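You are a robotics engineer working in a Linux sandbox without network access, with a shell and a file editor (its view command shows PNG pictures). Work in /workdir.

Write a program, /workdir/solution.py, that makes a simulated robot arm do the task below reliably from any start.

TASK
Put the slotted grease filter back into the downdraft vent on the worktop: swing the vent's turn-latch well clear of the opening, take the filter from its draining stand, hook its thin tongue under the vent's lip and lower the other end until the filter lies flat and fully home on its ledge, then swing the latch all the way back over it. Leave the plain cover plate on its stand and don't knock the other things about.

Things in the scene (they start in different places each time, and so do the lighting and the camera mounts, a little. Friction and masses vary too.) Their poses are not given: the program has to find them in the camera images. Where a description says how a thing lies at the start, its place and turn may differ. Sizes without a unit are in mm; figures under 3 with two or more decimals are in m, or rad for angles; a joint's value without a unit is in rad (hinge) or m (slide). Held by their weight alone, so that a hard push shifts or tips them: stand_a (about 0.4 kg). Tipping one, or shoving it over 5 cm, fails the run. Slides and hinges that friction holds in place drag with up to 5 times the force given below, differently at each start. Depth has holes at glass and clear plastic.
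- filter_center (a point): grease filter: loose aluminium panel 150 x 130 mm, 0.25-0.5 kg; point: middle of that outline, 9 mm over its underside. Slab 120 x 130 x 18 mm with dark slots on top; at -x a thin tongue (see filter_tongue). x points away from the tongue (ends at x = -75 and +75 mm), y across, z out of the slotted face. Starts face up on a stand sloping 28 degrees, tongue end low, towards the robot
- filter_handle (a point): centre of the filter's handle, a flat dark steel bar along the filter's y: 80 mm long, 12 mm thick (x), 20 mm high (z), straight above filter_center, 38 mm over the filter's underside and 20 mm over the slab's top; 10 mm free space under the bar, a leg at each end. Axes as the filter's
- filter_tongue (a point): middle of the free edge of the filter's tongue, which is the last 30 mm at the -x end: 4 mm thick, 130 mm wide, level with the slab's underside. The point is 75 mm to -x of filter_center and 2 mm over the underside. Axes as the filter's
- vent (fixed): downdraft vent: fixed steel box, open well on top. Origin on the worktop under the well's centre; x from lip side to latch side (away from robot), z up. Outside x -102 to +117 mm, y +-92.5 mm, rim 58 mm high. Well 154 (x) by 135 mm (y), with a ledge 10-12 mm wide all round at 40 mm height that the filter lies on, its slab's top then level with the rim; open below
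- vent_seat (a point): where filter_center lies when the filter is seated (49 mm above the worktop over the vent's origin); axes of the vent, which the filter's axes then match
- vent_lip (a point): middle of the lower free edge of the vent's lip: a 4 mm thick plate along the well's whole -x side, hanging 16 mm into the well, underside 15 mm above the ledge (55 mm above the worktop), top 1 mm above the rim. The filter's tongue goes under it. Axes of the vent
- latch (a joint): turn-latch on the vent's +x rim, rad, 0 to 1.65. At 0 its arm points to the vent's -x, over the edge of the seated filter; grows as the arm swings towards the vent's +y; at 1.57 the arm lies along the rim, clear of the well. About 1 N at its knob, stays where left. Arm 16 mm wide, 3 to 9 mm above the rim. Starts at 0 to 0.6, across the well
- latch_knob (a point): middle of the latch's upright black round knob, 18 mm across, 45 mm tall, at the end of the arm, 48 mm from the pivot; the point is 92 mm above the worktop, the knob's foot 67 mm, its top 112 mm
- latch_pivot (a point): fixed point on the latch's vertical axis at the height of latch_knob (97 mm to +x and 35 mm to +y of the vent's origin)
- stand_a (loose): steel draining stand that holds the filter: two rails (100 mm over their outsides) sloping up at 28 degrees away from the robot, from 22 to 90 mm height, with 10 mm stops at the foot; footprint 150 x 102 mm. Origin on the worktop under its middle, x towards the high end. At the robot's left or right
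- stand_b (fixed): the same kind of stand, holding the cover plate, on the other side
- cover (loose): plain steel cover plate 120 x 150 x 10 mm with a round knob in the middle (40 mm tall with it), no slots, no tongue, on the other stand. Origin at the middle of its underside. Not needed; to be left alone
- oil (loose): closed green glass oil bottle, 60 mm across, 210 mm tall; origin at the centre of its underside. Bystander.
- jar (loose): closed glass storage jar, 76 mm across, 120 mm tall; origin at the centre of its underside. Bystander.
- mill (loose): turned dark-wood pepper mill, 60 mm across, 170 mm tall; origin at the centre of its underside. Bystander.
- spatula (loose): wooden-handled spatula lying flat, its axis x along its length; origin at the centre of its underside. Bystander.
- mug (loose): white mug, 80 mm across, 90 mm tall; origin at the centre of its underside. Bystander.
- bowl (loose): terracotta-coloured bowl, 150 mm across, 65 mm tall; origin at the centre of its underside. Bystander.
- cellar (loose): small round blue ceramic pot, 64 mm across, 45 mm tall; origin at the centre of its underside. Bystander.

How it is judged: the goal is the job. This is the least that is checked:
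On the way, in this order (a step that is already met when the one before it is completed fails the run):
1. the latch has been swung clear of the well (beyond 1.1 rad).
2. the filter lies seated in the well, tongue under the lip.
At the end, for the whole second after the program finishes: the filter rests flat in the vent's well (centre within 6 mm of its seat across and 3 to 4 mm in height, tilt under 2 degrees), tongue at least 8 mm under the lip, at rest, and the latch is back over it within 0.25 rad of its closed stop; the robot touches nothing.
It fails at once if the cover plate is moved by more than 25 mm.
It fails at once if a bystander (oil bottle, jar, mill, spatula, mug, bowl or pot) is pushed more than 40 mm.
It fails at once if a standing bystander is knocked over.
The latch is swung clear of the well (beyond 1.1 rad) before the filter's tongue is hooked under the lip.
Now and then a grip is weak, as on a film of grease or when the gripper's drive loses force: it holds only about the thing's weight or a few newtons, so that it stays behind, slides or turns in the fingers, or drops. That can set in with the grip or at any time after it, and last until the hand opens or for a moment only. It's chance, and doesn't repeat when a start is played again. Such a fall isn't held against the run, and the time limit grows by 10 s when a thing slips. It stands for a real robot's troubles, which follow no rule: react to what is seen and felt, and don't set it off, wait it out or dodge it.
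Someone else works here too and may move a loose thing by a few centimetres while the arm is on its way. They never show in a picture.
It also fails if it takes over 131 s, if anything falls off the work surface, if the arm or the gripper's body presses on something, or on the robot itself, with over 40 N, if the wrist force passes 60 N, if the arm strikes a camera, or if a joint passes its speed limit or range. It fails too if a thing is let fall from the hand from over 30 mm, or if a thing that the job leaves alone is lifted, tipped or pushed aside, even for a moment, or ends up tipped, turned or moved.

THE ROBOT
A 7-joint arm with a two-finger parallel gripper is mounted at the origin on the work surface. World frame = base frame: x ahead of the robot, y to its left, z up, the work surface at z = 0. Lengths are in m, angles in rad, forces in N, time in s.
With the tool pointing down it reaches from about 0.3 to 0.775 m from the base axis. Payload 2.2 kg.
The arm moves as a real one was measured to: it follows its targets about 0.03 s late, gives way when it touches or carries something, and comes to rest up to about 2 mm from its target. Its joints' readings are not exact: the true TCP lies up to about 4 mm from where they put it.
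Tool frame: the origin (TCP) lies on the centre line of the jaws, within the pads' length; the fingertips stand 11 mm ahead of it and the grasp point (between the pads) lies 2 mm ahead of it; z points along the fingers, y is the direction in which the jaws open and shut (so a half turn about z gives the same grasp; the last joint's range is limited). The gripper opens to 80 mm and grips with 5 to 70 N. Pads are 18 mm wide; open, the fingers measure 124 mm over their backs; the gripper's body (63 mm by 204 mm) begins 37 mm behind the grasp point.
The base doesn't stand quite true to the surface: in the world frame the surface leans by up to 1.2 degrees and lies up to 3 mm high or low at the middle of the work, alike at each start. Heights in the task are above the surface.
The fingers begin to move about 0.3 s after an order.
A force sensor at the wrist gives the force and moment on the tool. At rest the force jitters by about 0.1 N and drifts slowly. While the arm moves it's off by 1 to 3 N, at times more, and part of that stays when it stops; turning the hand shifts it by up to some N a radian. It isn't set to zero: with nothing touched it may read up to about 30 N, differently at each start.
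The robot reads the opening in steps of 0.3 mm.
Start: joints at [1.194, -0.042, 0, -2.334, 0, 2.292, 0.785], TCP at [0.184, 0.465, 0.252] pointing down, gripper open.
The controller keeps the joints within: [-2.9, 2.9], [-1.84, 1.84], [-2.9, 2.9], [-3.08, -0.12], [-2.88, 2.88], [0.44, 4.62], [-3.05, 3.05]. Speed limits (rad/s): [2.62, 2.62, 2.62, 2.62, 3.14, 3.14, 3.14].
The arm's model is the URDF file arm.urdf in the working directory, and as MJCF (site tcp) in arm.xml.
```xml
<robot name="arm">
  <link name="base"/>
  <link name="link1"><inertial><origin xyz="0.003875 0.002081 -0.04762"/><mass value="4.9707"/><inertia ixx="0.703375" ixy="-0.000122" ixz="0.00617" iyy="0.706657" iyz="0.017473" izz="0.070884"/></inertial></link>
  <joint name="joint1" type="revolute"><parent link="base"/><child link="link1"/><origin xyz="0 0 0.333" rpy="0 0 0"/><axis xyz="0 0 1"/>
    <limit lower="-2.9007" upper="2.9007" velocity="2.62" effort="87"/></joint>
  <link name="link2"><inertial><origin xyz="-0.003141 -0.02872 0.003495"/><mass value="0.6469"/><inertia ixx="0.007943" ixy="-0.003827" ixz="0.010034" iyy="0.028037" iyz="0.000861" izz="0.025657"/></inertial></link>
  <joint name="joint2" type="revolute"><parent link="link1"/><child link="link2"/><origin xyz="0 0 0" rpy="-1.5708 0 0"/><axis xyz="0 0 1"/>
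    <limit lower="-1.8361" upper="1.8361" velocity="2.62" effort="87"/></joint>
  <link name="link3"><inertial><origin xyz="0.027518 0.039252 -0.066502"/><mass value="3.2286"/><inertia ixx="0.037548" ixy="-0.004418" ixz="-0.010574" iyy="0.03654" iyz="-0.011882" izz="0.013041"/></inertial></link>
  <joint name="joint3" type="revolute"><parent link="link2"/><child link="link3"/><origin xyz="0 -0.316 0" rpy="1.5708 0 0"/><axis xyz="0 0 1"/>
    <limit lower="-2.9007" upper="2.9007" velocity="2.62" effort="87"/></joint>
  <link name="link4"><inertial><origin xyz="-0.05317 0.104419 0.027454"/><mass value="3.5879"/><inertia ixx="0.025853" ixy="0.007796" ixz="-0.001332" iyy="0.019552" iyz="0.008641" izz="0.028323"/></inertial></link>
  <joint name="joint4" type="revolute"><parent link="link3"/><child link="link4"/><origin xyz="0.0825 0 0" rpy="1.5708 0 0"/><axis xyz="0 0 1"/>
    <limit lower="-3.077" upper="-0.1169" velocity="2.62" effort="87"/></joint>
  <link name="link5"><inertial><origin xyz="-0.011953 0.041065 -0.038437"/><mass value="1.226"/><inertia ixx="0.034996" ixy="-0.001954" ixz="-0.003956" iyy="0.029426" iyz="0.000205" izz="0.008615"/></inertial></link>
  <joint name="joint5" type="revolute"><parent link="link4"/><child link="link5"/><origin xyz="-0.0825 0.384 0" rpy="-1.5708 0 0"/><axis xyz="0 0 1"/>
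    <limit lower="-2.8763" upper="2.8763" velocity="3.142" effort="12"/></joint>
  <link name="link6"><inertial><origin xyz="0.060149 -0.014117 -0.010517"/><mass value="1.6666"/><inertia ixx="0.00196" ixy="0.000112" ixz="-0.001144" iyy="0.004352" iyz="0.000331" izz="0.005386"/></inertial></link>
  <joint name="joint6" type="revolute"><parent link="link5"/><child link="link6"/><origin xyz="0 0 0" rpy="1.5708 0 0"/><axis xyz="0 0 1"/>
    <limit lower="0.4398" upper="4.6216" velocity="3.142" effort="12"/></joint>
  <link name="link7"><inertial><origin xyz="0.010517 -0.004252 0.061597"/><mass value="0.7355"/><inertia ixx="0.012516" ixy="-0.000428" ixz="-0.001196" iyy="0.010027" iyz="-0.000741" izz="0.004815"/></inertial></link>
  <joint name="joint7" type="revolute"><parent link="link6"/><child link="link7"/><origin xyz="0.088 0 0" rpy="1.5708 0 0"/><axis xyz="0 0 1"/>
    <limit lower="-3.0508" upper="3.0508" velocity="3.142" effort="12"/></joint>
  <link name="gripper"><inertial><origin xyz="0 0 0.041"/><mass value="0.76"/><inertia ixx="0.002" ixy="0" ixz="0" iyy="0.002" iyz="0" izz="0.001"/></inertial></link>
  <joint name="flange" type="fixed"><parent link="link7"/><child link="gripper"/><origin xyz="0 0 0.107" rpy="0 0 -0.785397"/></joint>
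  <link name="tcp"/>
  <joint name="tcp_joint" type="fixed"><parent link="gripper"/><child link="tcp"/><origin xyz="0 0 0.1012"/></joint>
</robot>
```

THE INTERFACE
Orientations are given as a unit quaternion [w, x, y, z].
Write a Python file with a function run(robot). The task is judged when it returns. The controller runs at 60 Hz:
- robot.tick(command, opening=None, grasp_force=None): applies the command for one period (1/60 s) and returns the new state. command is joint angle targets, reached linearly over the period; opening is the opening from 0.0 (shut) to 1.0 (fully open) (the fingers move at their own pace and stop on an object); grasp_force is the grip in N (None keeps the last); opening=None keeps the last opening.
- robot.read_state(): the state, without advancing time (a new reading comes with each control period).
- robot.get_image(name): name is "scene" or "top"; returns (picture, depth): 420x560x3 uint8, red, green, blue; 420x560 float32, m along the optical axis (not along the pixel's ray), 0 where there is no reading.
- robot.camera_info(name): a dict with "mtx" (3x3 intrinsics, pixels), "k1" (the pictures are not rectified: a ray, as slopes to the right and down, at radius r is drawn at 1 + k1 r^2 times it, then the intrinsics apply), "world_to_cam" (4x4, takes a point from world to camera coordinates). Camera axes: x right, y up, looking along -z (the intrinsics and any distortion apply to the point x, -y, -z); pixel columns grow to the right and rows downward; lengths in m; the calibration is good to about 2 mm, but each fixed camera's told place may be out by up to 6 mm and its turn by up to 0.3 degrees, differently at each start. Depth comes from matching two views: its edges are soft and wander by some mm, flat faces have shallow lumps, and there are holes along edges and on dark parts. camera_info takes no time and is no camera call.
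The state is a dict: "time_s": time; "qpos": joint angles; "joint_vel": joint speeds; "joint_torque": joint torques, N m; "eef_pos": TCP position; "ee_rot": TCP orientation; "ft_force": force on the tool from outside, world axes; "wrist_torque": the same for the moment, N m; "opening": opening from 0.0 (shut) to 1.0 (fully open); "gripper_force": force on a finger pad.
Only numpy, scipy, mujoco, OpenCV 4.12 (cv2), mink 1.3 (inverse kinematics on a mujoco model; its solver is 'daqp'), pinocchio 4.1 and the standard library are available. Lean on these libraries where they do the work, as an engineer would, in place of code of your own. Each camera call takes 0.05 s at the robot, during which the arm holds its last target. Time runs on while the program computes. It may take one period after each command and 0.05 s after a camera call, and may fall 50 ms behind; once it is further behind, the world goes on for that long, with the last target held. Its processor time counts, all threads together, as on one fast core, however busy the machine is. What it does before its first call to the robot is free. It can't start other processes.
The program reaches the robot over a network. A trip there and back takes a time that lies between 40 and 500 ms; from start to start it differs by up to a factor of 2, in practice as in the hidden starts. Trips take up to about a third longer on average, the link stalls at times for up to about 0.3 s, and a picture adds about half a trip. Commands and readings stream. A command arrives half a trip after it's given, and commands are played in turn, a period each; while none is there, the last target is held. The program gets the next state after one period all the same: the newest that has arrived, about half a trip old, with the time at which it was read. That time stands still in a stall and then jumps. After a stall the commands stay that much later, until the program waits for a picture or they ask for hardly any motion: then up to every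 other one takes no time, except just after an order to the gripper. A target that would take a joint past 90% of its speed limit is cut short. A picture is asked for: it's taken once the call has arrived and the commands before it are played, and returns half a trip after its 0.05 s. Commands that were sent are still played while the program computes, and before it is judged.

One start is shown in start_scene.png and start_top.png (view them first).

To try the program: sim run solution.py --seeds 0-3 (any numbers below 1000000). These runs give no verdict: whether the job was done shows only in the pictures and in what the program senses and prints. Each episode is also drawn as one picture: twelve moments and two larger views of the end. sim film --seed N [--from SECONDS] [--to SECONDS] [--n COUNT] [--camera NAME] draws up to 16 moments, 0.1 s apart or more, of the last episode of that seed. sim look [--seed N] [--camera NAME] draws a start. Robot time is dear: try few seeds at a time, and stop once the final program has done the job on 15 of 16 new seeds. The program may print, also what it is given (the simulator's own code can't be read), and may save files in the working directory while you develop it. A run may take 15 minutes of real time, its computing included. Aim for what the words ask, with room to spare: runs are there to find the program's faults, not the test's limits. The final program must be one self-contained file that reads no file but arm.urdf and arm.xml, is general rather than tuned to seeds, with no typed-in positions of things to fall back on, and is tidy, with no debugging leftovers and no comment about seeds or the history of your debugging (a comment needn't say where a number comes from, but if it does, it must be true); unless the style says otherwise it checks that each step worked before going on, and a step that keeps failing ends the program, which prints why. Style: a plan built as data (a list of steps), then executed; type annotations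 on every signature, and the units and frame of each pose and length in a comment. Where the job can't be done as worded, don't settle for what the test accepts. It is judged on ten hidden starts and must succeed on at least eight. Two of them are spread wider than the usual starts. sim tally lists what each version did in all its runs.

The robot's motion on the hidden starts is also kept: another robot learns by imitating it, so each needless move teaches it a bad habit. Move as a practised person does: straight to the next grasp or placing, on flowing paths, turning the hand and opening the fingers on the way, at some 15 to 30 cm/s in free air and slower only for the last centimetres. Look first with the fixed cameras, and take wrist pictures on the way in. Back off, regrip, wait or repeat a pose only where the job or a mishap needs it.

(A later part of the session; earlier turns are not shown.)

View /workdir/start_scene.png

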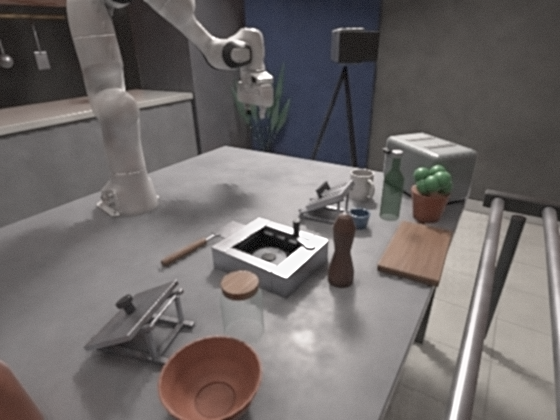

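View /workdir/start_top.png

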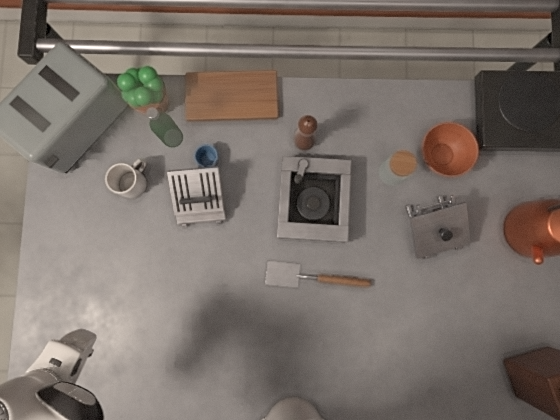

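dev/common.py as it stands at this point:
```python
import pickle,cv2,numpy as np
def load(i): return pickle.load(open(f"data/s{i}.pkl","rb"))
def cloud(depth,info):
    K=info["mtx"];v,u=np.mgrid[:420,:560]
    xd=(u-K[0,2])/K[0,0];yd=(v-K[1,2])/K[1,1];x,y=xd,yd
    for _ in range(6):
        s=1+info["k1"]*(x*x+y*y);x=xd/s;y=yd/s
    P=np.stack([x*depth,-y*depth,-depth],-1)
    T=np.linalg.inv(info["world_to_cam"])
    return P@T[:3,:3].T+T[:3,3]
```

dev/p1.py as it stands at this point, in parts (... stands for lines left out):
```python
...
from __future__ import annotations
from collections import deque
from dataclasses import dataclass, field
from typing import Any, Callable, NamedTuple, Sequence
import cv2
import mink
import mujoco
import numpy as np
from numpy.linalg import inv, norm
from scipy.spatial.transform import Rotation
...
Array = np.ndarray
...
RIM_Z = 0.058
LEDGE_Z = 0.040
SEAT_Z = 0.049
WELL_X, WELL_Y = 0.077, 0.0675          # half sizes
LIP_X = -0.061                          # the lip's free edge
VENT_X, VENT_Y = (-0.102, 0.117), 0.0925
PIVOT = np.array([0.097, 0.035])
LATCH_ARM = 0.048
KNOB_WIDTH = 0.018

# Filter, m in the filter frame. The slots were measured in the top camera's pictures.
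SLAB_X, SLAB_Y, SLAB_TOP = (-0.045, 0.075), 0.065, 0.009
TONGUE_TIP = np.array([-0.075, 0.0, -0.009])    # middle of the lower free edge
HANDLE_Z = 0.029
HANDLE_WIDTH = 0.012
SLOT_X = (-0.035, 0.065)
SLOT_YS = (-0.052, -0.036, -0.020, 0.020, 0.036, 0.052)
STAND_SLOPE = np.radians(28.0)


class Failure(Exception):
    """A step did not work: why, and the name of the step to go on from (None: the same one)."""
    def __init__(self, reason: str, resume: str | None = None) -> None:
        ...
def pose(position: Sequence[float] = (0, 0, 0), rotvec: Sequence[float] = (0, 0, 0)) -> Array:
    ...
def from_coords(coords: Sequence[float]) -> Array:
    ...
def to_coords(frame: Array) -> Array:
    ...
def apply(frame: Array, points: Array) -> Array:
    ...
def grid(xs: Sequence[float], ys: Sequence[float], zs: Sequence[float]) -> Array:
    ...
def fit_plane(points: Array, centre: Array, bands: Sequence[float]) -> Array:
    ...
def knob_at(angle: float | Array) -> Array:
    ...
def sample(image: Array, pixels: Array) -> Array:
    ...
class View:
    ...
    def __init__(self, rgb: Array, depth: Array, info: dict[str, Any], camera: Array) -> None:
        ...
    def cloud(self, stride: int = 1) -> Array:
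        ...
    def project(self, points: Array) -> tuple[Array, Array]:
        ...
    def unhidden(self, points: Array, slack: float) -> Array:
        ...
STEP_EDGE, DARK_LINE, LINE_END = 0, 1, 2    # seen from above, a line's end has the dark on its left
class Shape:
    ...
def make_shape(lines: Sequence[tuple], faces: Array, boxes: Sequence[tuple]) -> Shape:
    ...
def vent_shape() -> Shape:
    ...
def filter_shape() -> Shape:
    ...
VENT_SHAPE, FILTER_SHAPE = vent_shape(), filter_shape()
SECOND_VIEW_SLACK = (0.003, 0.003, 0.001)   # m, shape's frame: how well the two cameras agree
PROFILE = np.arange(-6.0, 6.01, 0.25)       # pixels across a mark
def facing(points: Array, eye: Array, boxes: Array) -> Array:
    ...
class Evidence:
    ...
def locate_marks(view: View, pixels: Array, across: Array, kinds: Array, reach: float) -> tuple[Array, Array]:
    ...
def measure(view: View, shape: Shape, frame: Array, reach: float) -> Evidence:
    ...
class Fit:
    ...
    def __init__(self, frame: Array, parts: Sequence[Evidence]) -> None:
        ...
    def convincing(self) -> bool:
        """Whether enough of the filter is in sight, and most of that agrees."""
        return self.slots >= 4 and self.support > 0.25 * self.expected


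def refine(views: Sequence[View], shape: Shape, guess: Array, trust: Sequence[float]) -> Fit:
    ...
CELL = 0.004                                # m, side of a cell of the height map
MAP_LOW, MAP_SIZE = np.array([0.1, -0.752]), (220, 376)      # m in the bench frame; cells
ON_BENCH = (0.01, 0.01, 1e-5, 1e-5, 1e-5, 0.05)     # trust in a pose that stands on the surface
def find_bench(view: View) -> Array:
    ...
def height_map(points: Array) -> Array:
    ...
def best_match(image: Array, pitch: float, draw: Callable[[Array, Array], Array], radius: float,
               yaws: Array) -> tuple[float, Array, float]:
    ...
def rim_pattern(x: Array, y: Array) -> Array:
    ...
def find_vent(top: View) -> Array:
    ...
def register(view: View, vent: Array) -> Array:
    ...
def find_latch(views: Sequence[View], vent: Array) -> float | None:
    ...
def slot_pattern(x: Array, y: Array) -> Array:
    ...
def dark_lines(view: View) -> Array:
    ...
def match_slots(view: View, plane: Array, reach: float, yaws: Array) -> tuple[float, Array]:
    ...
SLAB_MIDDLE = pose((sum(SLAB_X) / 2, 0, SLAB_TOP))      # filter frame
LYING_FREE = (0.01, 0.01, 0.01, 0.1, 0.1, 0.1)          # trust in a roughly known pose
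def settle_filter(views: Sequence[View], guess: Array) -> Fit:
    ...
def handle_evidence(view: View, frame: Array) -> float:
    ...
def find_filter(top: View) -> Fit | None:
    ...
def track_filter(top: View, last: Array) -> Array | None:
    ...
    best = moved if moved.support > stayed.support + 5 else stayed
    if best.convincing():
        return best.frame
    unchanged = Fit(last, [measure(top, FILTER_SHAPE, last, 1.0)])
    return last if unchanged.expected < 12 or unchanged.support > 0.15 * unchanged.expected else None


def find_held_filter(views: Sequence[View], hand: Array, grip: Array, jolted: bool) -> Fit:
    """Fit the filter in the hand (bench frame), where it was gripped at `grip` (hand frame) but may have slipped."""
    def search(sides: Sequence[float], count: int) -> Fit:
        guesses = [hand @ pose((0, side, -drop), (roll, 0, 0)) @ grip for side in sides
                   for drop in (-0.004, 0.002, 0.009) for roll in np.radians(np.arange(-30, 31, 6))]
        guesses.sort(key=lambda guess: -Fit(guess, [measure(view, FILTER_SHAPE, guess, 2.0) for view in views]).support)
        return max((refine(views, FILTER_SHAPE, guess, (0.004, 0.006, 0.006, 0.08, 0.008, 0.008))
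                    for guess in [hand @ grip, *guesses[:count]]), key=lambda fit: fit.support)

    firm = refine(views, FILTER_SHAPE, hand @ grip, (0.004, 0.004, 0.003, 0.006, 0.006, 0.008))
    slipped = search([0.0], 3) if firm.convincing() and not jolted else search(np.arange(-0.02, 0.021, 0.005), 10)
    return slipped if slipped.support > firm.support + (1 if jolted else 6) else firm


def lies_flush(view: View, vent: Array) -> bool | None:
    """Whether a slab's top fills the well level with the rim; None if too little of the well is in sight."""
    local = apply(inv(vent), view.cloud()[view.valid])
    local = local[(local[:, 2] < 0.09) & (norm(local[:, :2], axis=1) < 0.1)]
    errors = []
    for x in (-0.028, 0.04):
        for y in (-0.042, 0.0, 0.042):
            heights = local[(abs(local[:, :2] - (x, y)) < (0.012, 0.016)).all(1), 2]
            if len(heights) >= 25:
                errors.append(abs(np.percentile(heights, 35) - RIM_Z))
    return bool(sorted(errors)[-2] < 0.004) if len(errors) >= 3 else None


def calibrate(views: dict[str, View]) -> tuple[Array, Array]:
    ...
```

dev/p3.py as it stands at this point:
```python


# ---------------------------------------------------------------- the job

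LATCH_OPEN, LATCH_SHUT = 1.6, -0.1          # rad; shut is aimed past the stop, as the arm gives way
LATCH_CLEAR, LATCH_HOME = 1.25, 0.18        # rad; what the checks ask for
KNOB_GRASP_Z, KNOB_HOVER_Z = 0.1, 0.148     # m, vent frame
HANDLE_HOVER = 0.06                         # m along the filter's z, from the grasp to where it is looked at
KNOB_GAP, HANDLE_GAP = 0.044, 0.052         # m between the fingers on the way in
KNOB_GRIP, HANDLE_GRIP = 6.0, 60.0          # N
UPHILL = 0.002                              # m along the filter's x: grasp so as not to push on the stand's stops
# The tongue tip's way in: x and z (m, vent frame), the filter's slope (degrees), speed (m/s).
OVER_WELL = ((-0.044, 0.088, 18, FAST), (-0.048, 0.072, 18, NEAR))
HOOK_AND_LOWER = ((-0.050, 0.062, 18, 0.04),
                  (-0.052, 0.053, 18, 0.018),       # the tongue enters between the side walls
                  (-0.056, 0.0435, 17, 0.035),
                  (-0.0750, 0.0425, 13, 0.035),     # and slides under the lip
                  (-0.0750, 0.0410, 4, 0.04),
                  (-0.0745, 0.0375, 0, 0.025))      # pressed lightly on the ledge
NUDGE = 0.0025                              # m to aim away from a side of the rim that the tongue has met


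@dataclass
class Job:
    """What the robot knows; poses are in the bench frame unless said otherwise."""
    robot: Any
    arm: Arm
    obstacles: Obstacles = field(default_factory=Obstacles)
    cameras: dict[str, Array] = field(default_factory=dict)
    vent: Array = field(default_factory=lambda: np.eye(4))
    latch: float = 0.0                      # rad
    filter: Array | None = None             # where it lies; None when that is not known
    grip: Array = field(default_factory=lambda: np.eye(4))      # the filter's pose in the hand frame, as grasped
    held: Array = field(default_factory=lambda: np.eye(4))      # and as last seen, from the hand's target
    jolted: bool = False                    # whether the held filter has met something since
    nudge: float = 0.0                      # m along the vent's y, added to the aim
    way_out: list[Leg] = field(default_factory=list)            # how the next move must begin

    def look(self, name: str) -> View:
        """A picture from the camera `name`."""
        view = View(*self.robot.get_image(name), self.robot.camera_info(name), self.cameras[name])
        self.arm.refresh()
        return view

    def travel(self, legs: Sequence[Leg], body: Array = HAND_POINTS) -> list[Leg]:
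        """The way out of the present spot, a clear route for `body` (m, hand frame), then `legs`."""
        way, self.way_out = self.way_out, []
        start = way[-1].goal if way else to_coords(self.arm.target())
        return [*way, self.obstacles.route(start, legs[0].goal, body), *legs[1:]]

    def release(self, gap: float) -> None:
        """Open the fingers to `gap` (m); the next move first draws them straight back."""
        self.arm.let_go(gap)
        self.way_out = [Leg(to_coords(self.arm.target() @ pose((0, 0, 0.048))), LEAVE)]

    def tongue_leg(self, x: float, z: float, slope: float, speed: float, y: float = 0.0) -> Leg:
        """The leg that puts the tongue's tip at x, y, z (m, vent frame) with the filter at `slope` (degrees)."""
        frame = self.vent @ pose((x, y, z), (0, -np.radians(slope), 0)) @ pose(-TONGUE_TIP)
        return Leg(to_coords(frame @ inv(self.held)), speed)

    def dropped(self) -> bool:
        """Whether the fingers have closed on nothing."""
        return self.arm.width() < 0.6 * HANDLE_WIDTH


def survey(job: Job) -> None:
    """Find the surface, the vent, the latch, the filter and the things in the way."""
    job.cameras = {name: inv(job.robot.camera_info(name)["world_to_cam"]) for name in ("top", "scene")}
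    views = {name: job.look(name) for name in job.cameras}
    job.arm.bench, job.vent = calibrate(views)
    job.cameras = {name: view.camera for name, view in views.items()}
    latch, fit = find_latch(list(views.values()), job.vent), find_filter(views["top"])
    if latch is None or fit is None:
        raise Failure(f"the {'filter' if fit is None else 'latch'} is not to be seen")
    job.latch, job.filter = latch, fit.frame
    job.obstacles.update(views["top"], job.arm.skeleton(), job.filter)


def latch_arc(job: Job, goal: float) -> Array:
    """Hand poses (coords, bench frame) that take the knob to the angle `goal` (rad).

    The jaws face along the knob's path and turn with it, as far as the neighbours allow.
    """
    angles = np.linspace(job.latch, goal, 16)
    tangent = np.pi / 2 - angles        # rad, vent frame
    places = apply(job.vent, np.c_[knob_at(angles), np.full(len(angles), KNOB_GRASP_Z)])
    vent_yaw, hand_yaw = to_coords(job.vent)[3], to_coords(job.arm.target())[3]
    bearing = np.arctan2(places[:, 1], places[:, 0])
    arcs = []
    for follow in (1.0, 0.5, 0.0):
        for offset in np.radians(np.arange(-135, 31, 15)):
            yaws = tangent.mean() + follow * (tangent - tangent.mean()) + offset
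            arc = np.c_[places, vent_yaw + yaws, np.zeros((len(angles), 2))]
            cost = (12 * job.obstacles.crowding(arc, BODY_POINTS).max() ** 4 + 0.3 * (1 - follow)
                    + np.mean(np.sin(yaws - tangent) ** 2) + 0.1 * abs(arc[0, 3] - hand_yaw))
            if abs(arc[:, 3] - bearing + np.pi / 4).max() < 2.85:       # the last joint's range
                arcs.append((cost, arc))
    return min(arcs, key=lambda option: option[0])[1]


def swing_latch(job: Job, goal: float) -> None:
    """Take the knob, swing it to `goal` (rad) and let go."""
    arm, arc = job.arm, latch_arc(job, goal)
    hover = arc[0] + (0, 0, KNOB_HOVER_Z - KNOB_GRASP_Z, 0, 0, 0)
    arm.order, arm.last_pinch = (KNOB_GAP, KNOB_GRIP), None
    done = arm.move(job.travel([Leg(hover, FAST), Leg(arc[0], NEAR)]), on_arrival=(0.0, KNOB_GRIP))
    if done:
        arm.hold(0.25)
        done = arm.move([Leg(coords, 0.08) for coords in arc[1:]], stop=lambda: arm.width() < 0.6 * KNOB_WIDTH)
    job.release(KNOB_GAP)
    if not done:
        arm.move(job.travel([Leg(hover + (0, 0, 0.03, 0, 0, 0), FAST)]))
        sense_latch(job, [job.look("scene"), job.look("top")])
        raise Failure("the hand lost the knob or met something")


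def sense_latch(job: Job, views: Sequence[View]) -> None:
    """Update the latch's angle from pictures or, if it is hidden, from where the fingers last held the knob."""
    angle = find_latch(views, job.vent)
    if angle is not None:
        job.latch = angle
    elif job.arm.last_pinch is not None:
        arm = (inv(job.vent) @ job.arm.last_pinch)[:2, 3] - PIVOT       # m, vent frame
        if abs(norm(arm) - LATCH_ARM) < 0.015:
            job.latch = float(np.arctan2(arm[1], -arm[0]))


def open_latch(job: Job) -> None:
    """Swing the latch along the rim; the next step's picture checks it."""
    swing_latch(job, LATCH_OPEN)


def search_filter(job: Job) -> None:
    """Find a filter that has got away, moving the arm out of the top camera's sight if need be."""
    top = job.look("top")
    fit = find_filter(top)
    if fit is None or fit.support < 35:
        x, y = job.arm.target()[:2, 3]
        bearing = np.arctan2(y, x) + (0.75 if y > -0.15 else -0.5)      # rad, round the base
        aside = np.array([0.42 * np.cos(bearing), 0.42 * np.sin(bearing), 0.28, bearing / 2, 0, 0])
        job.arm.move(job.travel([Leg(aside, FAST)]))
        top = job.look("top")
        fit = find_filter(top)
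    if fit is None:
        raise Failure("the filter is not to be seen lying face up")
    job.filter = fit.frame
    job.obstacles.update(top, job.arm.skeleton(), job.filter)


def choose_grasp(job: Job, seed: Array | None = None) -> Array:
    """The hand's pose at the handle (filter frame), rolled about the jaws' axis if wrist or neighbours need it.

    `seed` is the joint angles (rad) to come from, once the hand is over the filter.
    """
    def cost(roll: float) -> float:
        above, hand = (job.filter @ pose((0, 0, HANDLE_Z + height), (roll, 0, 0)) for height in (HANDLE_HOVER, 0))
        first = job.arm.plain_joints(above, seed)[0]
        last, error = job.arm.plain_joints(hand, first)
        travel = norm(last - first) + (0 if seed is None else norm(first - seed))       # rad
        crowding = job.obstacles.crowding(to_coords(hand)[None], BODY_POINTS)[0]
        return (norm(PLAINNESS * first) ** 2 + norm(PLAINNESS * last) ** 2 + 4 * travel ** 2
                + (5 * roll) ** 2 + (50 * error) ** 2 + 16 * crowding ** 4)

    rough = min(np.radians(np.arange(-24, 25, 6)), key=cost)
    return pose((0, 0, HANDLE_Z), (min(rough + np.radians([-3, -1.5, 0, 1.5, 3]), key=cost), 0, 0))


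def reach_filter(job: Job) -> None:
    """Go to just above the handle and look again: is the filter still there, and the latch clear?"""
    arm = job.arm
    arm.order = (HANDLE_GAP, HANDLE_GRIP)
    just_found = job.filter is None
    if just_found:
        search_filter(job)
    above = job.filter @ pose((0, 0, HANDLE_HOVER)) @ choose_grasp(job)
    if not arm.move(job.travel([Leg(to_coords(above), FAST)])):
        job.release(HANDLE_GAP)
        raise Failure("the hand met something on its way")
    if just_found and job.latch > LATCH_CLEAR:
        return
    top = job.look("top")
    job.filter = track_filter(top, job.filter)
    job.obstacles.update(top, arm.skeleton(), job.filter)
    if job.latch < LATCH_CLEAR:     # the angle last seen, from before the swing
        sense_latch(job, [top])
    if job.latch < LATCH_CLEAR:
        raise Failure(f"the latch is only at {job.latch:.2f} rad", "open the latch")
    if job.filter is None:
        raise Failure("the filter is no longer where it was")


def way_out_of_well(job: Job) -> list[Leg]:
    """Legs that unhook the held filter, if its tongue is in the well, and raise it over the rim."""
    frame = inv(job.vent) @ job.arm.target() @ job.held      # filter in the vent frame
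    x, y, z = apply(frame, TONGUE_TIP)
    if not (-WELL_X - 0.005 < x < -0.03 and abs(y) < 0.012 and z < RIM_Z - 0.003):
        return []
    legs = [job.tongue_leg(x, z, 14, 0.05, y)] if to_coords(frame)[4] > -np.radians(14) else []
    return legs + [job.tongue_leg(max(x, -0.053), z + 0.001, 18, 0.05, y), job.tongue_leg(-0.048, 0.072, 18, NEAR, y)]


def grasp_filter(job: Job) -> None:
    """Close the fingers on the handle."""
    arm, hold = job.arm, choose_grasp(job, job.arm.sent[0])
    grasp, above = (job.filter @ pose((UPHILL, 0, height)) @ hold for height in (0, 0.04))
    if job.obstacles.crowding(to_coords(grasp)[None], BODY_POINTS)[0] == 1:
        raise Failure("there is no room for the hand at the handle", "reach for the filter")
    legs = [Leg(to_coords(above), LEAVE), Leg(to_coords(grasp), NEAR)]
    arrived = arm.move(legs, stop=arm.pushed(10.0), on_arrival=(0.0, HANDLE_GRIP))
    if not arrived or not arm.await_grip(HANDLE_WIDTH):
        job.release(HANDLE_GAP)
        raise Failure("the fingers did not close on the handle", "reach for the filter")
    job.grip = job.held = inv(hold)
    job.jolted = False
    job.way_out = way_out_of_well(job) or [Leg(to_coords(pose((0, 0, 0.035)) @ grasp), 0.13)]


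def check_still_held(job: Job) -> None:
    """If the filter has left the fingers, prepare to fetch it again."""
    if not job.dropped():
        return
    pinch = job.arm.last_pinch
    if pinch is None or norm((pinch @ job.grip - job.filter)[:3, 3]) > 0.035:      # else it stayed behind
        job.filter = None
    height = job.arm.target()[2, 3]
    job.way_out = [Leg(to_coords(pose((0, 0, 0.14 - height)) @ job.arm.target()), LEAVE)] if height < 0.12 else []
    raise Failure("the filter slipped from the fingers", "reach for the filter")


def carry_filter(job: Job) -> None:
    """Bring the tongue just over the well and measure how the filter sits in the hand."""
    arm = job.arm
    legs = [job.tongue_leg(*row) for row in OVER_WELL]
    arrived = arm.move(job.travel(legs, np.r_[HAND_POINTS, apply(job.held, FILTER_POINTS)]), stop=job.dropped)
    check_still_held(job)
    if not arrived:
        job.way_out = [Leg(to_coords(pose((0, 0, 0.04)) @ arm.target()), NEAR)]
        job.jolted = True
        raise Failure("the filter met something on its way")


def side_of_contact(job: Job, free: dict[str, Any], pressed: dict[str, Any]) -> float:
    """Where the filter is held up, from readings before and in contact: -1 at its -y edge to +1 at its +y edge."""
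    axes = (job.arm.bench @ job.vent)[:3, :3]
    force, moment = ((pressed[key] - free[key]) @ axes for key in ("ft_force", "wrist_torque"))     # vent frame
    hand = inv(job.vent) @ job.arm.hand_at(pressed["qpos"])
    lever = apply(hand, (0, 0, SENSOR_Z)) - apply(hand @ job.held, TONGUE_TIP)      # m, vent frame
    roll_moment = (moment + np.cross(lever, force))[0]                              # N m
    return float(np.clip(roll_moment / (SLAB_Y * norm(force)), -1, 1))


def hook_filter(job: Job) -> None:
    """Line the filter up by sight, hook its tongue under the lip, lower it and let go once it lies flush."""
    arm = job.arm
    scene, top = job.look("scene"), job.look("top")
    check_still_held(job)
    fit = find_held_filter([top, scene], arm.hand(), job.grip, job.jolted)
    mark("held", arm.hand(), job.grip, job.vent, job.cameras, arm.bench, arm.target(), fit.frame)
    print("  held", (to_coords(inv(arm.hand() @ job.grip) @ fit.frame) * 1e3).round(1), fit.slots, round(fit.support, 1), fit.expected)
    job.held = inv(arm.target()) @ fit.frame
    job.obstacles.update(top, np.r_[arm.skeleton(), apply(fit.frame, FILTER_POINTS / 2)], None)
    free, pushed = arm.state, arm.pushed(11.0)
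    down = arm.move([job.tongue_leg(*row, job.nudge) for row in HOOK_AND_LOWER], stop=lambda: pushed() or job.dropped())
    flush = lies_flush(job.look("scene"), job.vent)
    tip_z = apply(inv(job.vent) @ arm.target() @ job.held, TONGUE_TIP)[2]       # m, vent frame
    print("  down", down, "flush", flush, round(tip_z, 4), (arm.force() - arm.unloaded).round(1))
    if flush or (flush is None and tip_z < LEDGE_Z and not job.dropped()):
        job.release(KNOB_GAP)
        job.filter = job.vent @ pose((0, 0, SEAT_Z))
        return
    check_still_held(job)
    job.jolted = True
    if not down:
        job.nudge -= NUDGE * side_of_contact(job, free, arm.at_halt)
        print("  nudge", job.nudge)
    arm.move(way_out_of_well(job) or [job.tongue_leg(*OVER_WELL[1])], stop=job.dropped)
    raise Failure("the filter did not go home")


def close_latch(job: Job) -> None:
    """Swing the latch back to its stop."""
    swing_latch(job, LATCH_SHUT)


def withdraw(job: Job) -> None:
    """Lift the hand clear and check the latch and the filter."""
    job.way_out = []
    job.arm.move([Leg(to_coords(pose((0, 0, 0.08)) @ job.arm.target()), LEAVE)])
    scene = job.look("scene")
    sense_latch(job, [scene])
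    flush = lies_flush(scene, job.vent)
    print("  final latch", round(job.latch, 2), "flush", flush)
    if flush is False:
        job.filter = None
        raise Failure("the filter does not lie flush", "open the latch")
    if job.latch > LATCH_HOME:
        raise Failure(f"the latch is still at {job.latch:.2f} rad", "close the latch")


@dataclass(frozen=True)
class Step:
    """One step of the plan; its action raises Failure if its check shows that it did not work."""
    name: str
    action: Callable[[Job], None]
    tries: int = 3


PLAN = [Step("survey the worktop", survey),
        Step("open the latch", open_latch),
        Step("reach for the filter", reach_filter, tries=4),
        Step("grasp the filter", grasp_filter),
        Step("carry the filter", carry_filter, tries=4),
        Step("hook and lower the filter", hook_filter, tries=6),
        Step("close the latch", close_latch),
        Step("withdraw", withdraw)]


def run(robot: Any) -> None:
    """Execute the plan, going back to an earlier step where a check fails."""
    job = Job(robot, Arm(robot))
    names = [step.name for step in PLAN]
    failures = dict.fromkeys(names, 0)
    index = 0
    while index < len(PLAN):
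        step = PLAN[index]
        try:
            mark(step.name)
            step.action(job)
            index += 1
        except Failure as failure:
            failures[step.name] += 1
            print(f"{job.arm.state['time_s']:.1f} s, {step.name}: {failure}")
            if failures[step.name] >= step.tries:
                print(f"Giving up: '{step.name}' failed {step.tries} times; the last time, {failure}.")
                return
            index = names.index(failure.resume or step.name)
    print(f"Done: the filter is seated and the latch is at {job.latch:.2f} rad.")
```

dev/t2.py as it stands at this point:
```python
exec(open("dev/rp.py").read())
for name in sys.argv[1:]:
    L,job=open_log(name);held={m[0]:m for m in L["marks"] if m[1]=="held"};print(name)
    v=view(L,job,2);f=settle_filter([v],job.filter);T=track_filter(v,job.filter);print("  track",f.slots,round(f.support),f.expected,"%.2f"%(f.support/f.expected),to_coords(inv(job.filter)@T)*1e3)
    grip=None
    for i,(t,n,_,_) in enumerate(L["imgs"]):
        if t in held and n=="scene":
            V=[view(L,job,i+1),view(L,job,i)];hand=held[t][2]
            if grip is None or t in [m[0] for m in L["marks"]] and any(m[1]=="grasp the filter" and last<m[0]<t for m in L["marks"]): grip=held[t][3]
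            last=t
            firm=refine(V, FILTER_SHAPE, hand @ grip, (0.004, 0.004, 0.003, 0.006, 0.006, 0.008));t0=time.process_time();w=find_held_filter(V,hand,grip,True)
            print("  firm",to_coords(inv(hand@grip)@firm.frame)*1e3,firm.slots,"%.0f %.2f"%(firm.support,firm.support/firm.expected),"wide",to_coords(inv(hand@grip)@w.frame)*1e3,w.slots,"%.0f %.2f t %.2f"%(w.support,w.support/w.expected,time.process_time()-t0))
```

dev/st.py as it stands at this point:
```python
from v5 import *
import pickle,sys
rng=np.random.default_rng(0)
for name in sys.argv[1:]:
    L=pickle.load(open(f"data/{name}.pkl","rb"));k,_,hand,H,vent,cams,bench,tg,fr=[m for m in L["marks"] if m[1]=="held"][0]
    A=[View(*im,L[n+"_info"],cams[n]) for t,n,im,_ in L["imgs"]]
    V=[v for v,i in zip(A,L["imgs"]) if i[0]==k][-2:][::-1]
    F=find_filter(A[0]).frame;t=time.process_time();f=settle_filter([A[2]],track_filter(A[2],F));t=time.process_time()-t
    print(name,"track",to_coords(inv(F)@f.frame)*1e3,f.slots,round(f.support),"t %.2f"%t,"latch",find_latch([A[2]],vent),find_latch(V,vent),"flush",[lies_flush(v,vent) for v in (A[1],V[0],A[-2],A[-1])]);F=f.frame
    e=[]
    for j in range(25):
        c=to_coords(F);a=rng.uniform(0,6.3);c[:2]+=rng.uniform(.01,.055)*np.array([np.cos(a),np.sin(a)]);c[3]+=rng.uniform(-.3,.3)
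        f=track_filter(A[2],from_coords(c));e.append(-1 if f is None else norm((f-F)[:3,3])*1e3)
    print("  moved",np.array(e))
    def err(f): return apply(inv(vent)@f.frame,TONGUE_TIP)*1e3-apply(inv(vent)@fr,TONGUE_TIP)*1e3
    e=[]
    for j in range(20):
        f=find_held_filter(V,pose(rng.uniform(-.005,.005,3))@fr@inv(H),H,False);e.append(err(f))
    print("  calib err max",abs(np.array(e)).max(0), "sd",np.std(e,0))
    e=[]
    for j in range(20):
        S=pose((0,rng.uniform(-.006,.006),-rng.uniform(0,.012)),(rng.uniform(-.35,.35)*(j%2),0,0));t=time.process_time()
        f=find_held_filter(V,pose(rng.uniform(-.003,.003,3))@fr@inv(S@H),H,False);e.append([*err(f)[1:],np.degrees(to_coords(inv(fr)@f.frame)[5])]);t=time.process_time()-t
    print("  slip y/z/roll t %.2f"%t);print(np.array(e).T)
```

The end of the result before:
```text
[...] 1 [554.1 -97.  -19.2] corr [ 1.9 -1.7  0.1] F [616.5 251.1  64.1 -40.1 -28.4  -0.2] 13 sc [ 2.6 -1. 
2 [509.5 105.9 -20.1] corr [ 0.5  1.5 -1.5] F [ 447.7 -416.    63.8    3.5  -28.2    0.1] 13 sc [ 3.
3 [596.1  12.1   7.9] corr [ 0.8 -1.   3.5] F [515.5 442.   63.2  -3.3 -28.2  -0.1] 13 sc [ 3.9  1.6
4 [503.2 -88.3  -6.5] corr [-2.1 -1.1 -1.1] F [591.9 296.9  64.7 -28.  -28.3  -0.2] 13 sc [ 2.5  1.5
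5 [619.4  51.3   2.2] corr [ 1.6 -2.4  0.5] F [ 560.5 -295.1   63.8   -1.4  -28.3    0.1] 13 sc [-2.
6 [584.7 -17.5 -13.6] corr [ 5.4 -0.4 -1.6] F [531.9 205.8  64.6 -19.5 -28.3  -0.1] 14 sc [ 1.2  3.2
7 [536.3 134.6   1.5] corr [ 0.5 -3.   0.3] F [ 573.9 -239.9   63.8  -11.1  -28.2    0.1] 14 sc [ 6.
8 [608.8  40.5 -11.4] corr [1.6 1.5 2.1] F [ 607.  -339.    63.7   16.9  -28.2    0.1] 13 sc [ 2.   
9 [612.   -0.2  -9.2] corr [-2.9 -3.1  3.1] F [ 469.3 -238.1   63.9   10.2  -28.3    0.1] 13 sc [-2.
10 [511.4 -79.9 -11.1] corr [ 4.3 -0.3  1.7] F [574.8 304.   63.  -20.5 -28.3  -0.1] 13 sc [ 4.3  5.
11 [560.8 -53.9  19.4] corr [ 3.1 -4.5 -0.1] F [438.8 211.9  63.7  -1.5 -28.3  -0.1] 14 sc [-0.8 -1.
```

```bash
cd /workdir; cat > dev/t4.py <<'E'
exec(open("dev/rp.py").read())
from common import load
# where the slot ends and the outline's edges really show, along x (mm), relative to the fitted pose
def prof(v,T,ys,z,x0):
    xs=x0+np.arange(-.007,.0071,.00025);p=sample(v.shade,v.project(apply(T,grid(xs,ys,[z])).reshape(len(xs),len(ys),3))[0]).mean(1)
    g=abs(np.gradient(cv2.GaussianBlur(p[None],(0,0),4)[0]));k=g.argmax();w=np.maximum(g-.6*g[k],0)*(abs(np.arange(len(g))-k)<12);return (xs@w/w.sum()-x0)*1e3
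def row(v,T): return [prof(v,T,SLOT_YS,.009,.065),prof(v,T,SLOT_YS,.009,-.035),prof(v,T,np.linspace(-.05,.05,21),.009,.075),prof(v,T,np.linspace(-.05,.05,21),.009,-.045),prof(v,T,np.linspace(-.03,.03,21),-.005,-.075)]
R_=[]
for i in range(12):
    d=load(i);V={n:View(*d[n][0],d[n+"_info"],inv(d[n+"_info"]["world_to_cam"])) for n in("top","scene")};calibrate(V);R_.append(row(V["top"],find_filter(V["top"]).frame))
print(np.array(R_),np.median(R_,0))
for name in "f_6 g_6 f_8 g_8 g_10".split():
    L,job=open_log(name)
    for i in range(3,len(L["imgs"])):
        if L["imgs"][i][1]=="top":
            v=view(L,job,i);f=find_filter(v)
            if f and f.support>40: print(name,to_coords(f.frame),np.array(row(v,f.frame)));break
E
OMP_NUM_THREADS=1 python dev/t4.py
```

```text
[[-0.97  0.85  1.73  1.15 -3.89]
 [-1.51  1.37  2.27  1.48 -0.2 ]
 [-0.73  0.63  2.05  0.98 -3.46]
 [-0.79  0.94  1.26  1.39 -5.04]
 [-0.93  0.85  1.06  1.37  2.21]
 [-1.08  0.83  0.85  1.21  1.2 ]
 [-0.91  0.65  0.97  1.33  2.01]
 [-0.59  0.52  1.07  1.16  0.92]
 [-0.87  0.54  1.15  0.67  0.21]
 [-0.94  0.84  1.92  0.57  0.84]
 [-0.8   0.58  0.42  1.32  2.88]
 [-0.79  1.07 -2.09  0.75 -3.73]] [-0.89  0.84  1.11  1.18  0.53]
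f_6 [ 0.62 -0.03  0.01 -0.09  0.05  0.  ] [-0.35  0.36  0.3  -0.47  0.43]
g_6 [ 0.54 -0.07  0.01  0.16  0.07  0.  ] [-0.57  0.37  0.27  0.3   1.11]
f_8 [ 0.59 -0.02  0.06 -0.22 -0.09 -0.01] [-0.93  0.55  0.27  0.59  5.29]
g_8 [ 0.59 -0.02  0.06 -0.24 -0.05 -0.01] [-0.94  0.66  0.57  0.42  5.27]
g_10 [ 0.53 -0.06  0.07 -0.06 -0.08  0.12] [-1.09  0.93  0.26  1.46  0.39]
```

```bash
cd /workdir; python - <<'E'
def rep(a,b):
    global s
    assert s.count(a)==1,a
    s=s.replace(a,b)
s=open("dev/p1.py").read()
rep("SLOT_X = (-0.035, 0.065)","SLOT_X = (-0.0342, 0.0642)")
a=s.index("def find_held_filter(");b=s.index("def lies_flush")
s=s[:a]+'''def find_held_filter(top: View, scene: View, hand: Array, grip: Array, jolted: bool) -> Fit:
    """Fit the filter in the hand (bench frame), where it was gripped at `grip` (hand frame) but may have slipped."""
    expected = hand @ grip

    def merit(fit: Fit) -> float:
        return fit.support - 0.5 * (norm((fit.frame - expected)[:3, 3]) / 0.007) ** 2

    def best(guesses: Sequence[Array], judges: Sequence[View], count: int, roll_trust: float) -> Fit:
        rough = sorted((Fit(guess, [measure(view, FILTER_SHAPE, guess, 2.0) for view in judges]) for guess in guesses),
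                       key=merit, reverse=True)
        trust = (0.005, 0.005, 0.004, roll_trust, 0.006, 0.008)     # the flat pads fix pitch and yaw
        return max((refine([top, scene], FILTER_SHAPE, fit.frame, trust) for fit in rough[:count]), key=merit)

    shifts = grid(np.arange(-0.012, 0.013, 0.004), np.arange(-0.02, 0.021, 0.004), [0.0])       # m, filter frame
    firm = best([expected @ pose(shift) for shift in shifts], [top], 3, 0.006)
    doubt = jolted or not firm.convincing()
    slipped = best([firm.frame @ pose((0, side, rise), (roll, 0, 0))
                    for side in (np.arange(-0.016, 0.017, 0.004) if doubt else [0.0])
                    for rise in (-0.008, -0.002, 0.004) for roll in np.radians(np.arange(-30, 31, 6))],
                   [top, scene], 8 if doubt else 3, 0.08)
    return slipped if merit(slipped) > merit(firm) + (1 if jolted else 6) else firm


'''+s[b:]
rep("return self.slots >= 4 and self.support > 0.25","return self.slots >= 3 and self.support > 0.24")
open("dev/p1.py","w").write(s)
s=open("dev/p3.py").read()
rep("find_held_filter([top, scene],","find_held_filter(top, scene,")
rep("UPHILL = 0.002 ","UPHILL = 0.004 ")
rep("    job.held = inv(arm.target()) @ fit.frame\n","    job.held = inv(arm.target()) @ fit.frame\n    job.overreach = (inv(job.vent) @ (fit.frame - arm.hand() @ job.grip))[0, 3]\n")
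rep("    nudge: float = 0.0 ","    overreach: float = 0.0                  # m along the vent's x: where the hand is seen less where it is read\n    nudge: float = 0.0 ")
rep("np.c_[knob_at(angles), np.full","np.c_[knob_at(angles) - (job.overreach, 0), np.full")
open("dev/p3.py","w").write(s)
E
sed -i 's/find_held_filter(V,/find_held_filter(*V,/' dev/t2.py dev/st.py; sed -i 's/firm=refine(V, FILTER_SHAPE, hand @ grip, ([^)]*))/firm=find_held_filter(*V,hand,grip,False)/' dev/t2.py; sed -i 's/f=find_held_filter(\*V,pose(rng.uniform(-.005,.005,3))/f=find_held_filter(*V,pose(rng.uniform(-1,1,3)*[.01,.01,.004])/; s/^    F=find_filter/    fr=find_held_filter(*V,hand,H,False).frame;F=find_filter/' dev/st.py
export OMP_NUM_THREADS=1; python dev/t2.py b_1 b_2 b_4 b_5 f_7 f_8 f_9 g_11 | grep -v track; python dev/st.py b_1 b_2 b_4 b_5 f_7 g_8 g_11 | grep -v -e track -e moved
```

```text
b_1
  firm [-3.51 -2.86  2.79  0.98  3.19 -2.42] 5 26 0.26 wide [ -3.48  -2.99   3.45   2.12   5.69 -17.86] 5 28 0.28 t 0.62
b_2
  firm [-2.53  3.79 -0.36  0.05  0.17  8.18] 10 41 0.41 wide [-2.52  4.   -0.15 -2.18  1.21 23.01] 11 43 0.41 t 0.62
b_4
  firm [-5.92  4.21 -0.41 -7.99  2.91  0.8 ] 7 34 0.32 wide [ -5.9    4.4   -0.01 -11.69   5.94   8.04] 7 39 0.34 t 0.61
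b_5
  firm [-2.48 -2.65 -0.03 -4.83  6.63 -4.84] 12 39 0.36 wide [ -2.56  -2.72  -0.3   -5.29  11.63 -14.43] 11 41 0.38 t 0.61
f_7
  firm [-2.69 -2.3  -0.28 -1.95  4.27  1.54] 5 30 0.33 wide [-2.69 -2.3  -0.28 -1.95  4.27  1.54] 5 30 0.33 t 0.62
f_8
  firm [ 0.99  1.57  0.51 -4.61  2.4   4.06] 5 30 0.35 wide [ 1.01  2.12  0.97 -9.66  5.38 23.82] 7 35 0.36 t 0.60
  firm [  0.76 -13.13   0.19  -6.64  10.84 160.7 ] 17 44 0.39 wide [  0.76 -13.13   0.19  -6.64  10.84 160.7 ] 17 44 0.39 t 0.62
  firm [  1.37 -16.29  -4.28   5.02   0.69   4.24] 7 28 0.39 wide [  1.26 -15.68  -0.82   7.31   4.96 102.88] 7 31 0.36 t 0.61
  firm [  0.56 -15.04   0.06  -5.9    4.3   98.34] 15 43 0.40 wide [  0.56 -15.04   0.06  -5.9    4.3   98.34] 15 43 0.40 t 0.63
  firm [  0.86 -15.24   0.62  -0.75   5.73  98.01] 15 46 0.43 wide [  0.86 -15.24   0.62  -0.75   5.73  98.01] 15 46 0.43 t 0.62
f_9
  firm [-1.45 -2.38  1.26  2.56  4.53 -0.33] 9 35 0.37 wide [-1.45 -2.38  1.26  2.56  4.53 -0.33] 9 35 0.37 t 0.64
  firm [ -1.89  -0.58   2.02 -11.88  15.17  53.11] 13 42 0.39 wide [ -1.89  -0.58   2.02 -11.88  15.17  53.11] 13 42 0.39 t 0.66
  firm [ -1.86   1.78   1.47 -15.18  11.28 138.45] 14 46 0.42 wide [ -1.87   1.79   1.44 -15.3   11.24 138.47] 14 46 0.42 t 0.65
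g_11
  firm [-7.13  6.52  0.93  0.22  5.21  5.31] 10 25 0.25 wide [-7.23  6.74  1.02 -1.7  10.63 19.49] 10 27 0.26 t 0.59
  calib err max [0.4 0.2 1. ] sd [0.1 0.  0.3]
  slip y/z/roll t 0.59
[[-0.2 -0.  -0.1 -0.5 -0.2 -0.4 -0.1 -0.4 -0.2 -0.4 -0.1  0.  -0.1 -0.3 -0.3  0.  -0.1 -0.4 -0.2 -0.3]
 [ 1.6  1.2  0.8  0.7  1.2  0.9  0.9  0.8  1.6  0.8  0.3  0.8  1.   1.4  1.6  1.   1.   0.8  1.2  1.1]
 [-0.1 -0.7 -0.1 -0.7 -0.1 -0.6 -0.1 -0.8 -0.1 -1.  -0.1 -0.9 -0.1 -0.9 -0.2 -0.4 -0.1 -0.9 -0.1 -0.9]]
  calib err max [0.1 0.2 0.4] sd [0.  0.  0.2]
  slip y/z/roll t 0.60
[[  0.2   1.2   0.2  -3.7   0.2   0.4   0.5   0.3   0.6   0.4   0.7   0.8   0.2   0.6   0.2   0.4   0.2   0.5   0.2   0.6]
 [  0.5   0.4   0.   11.8   0.8   0.2   0.3   0.4   0.1   0.6   0.2   0.7   0.4   0.7   0.6   0.4   0.2   0.3   0.7   0.4]
 [  0.3   2.2   0.3 -18.2   0.3   0.9   0.8   0.8   0.9   0.6   0.9   0.9   0.3   0.9   0.3   0.8   0.3   0.9   0.3   0.9]]
  calib err max [8.2 0.4 2.8] sd [1.8 0.1 0.6]
  slip y/z/roll t 0.58
[[ 0.6  1.   0.4  0.8  0.4  0.9  0.6  0.6  0.6 16.5  0.6  0.5  0.6  0.4  0.6  0.7  0.6  0.8  0.4  1. ]
 [ 0.6  0.5  0.6  1.2  0.9  0.3 -2.5  0.8  0.2 -0.8  0.4  0.4  0.8  0.4  0.8  1.   0.4  0.7  0.5  0.7]
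 [ 0.4  0.5  0.1  0.5  0.1  0.5  0.3  0.4  0.4  0.9  0.4  0.4  0.4  0.3  0.5  0.4  0.4  0.5  0.1  0.6]]
  calib err max [0.3 0.1 0.7] sd [0.1 0.  0.1]
  slip y/z/roll t 0.58
[[ 0.1  1.6  0.1  0.1  0.1 -0.5  0.1 -0.2  0.1  1.6  0.1 -0.  -0.1 -0.2 -0.2 -0.7  0.1 -0.2  0.1 -0. ]
 [ 1.1  3.2  0.7  1.2  0.7  0.1  0.7  0.3  0.5  3.9  0.9  0.4  0.3  0.2 -0.1  0.1  0.8  0.4  0.5  0.6]
 [-0.2  4.  -0.2 -0.4 -0.2 -1.5 -0.2 -0.5 -0.2  4.7 -0.2 -0.5 -0.5 -0.5 -0.6 -1.9 -0.2 -0.5 -0.2 -0.5]]
  calib err max [0.4 0.1 0.9] sd [0.1 0.  0.3]
  slip y/z/roll t 0.56
[[ 0.1 -0.1  0.1  0.1  0.2  0.1  0.1  0.3  0.1  0.2  0.1  0.1  0.1  0.   0.1  0.1  0.4  0.1  0.1  0.3]
 [ 0.6  0.2  0.9  0.2  0.5  0.6  0.7  0.6  0.7  0.4  0.4  0.2  0.6  0.7  0.9  0.   1.1  0.8  1.   1.2]
 [ 0.1 -0.5  0.1  0.2  0.2  0.2  0.1  0.3  0.1  0.2  0.1  0.2  0.1  0.2  0.1  0.2  0.9  0.2  0.1  0.3]]
  calib err max [0.3 0.4 0.7] sd [0.1 0.  0.2]
  slip y/z/roll t 0.55
[[1.7 1.  0.4 1.2 0.4 1.1 0.3 0.8 0.3 1.  1.1 0.6 0.4 0.7 1.  1.1 0.3 0.9 1.1 1.2]
 [1.9 1.  1.1 1.  0.9 1.1 0.5 0.4 0.2 0.8 0.8 0.6 0.1 0.5 0.7 1.3 0.4 0.5 0.7 1.5]
 [3.2 1.2 0.2 1.  0.2 1.1 0.3 1.  0.3 1.2 1.1 1.1 0.3 1.1 1.  1.1 0.3 1.1 1.1 1.1]]
  calib err max [0.4 0.3 1.1] sd [0.1 0.1 0.3]
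  slip y/z/roll t 0.56
[[ 0.8  1.1  0.2  0.   0.9  0.6  0.1  0.3  0.4 -0.5  0.3 -0.6  0.2  0.2  0.2 -0.1  0.9  0.4  0.7  0.1]
 [ 1.3  1.1  0.7  0.2  1.2  1.3  0.7  0.5  1.4  0.8  0.8  0.9  0.8  0.4  0.9  0.5  1.4  0.6  1.3  0.4]
 [ 1.   0.9  0.3  0.8  0.9  0.9  0.3  0.9  0.2  0.9  0.3  1.   0.3  0.8  0.3  0.9  1.1  0.9  0.9  0.6]]
```

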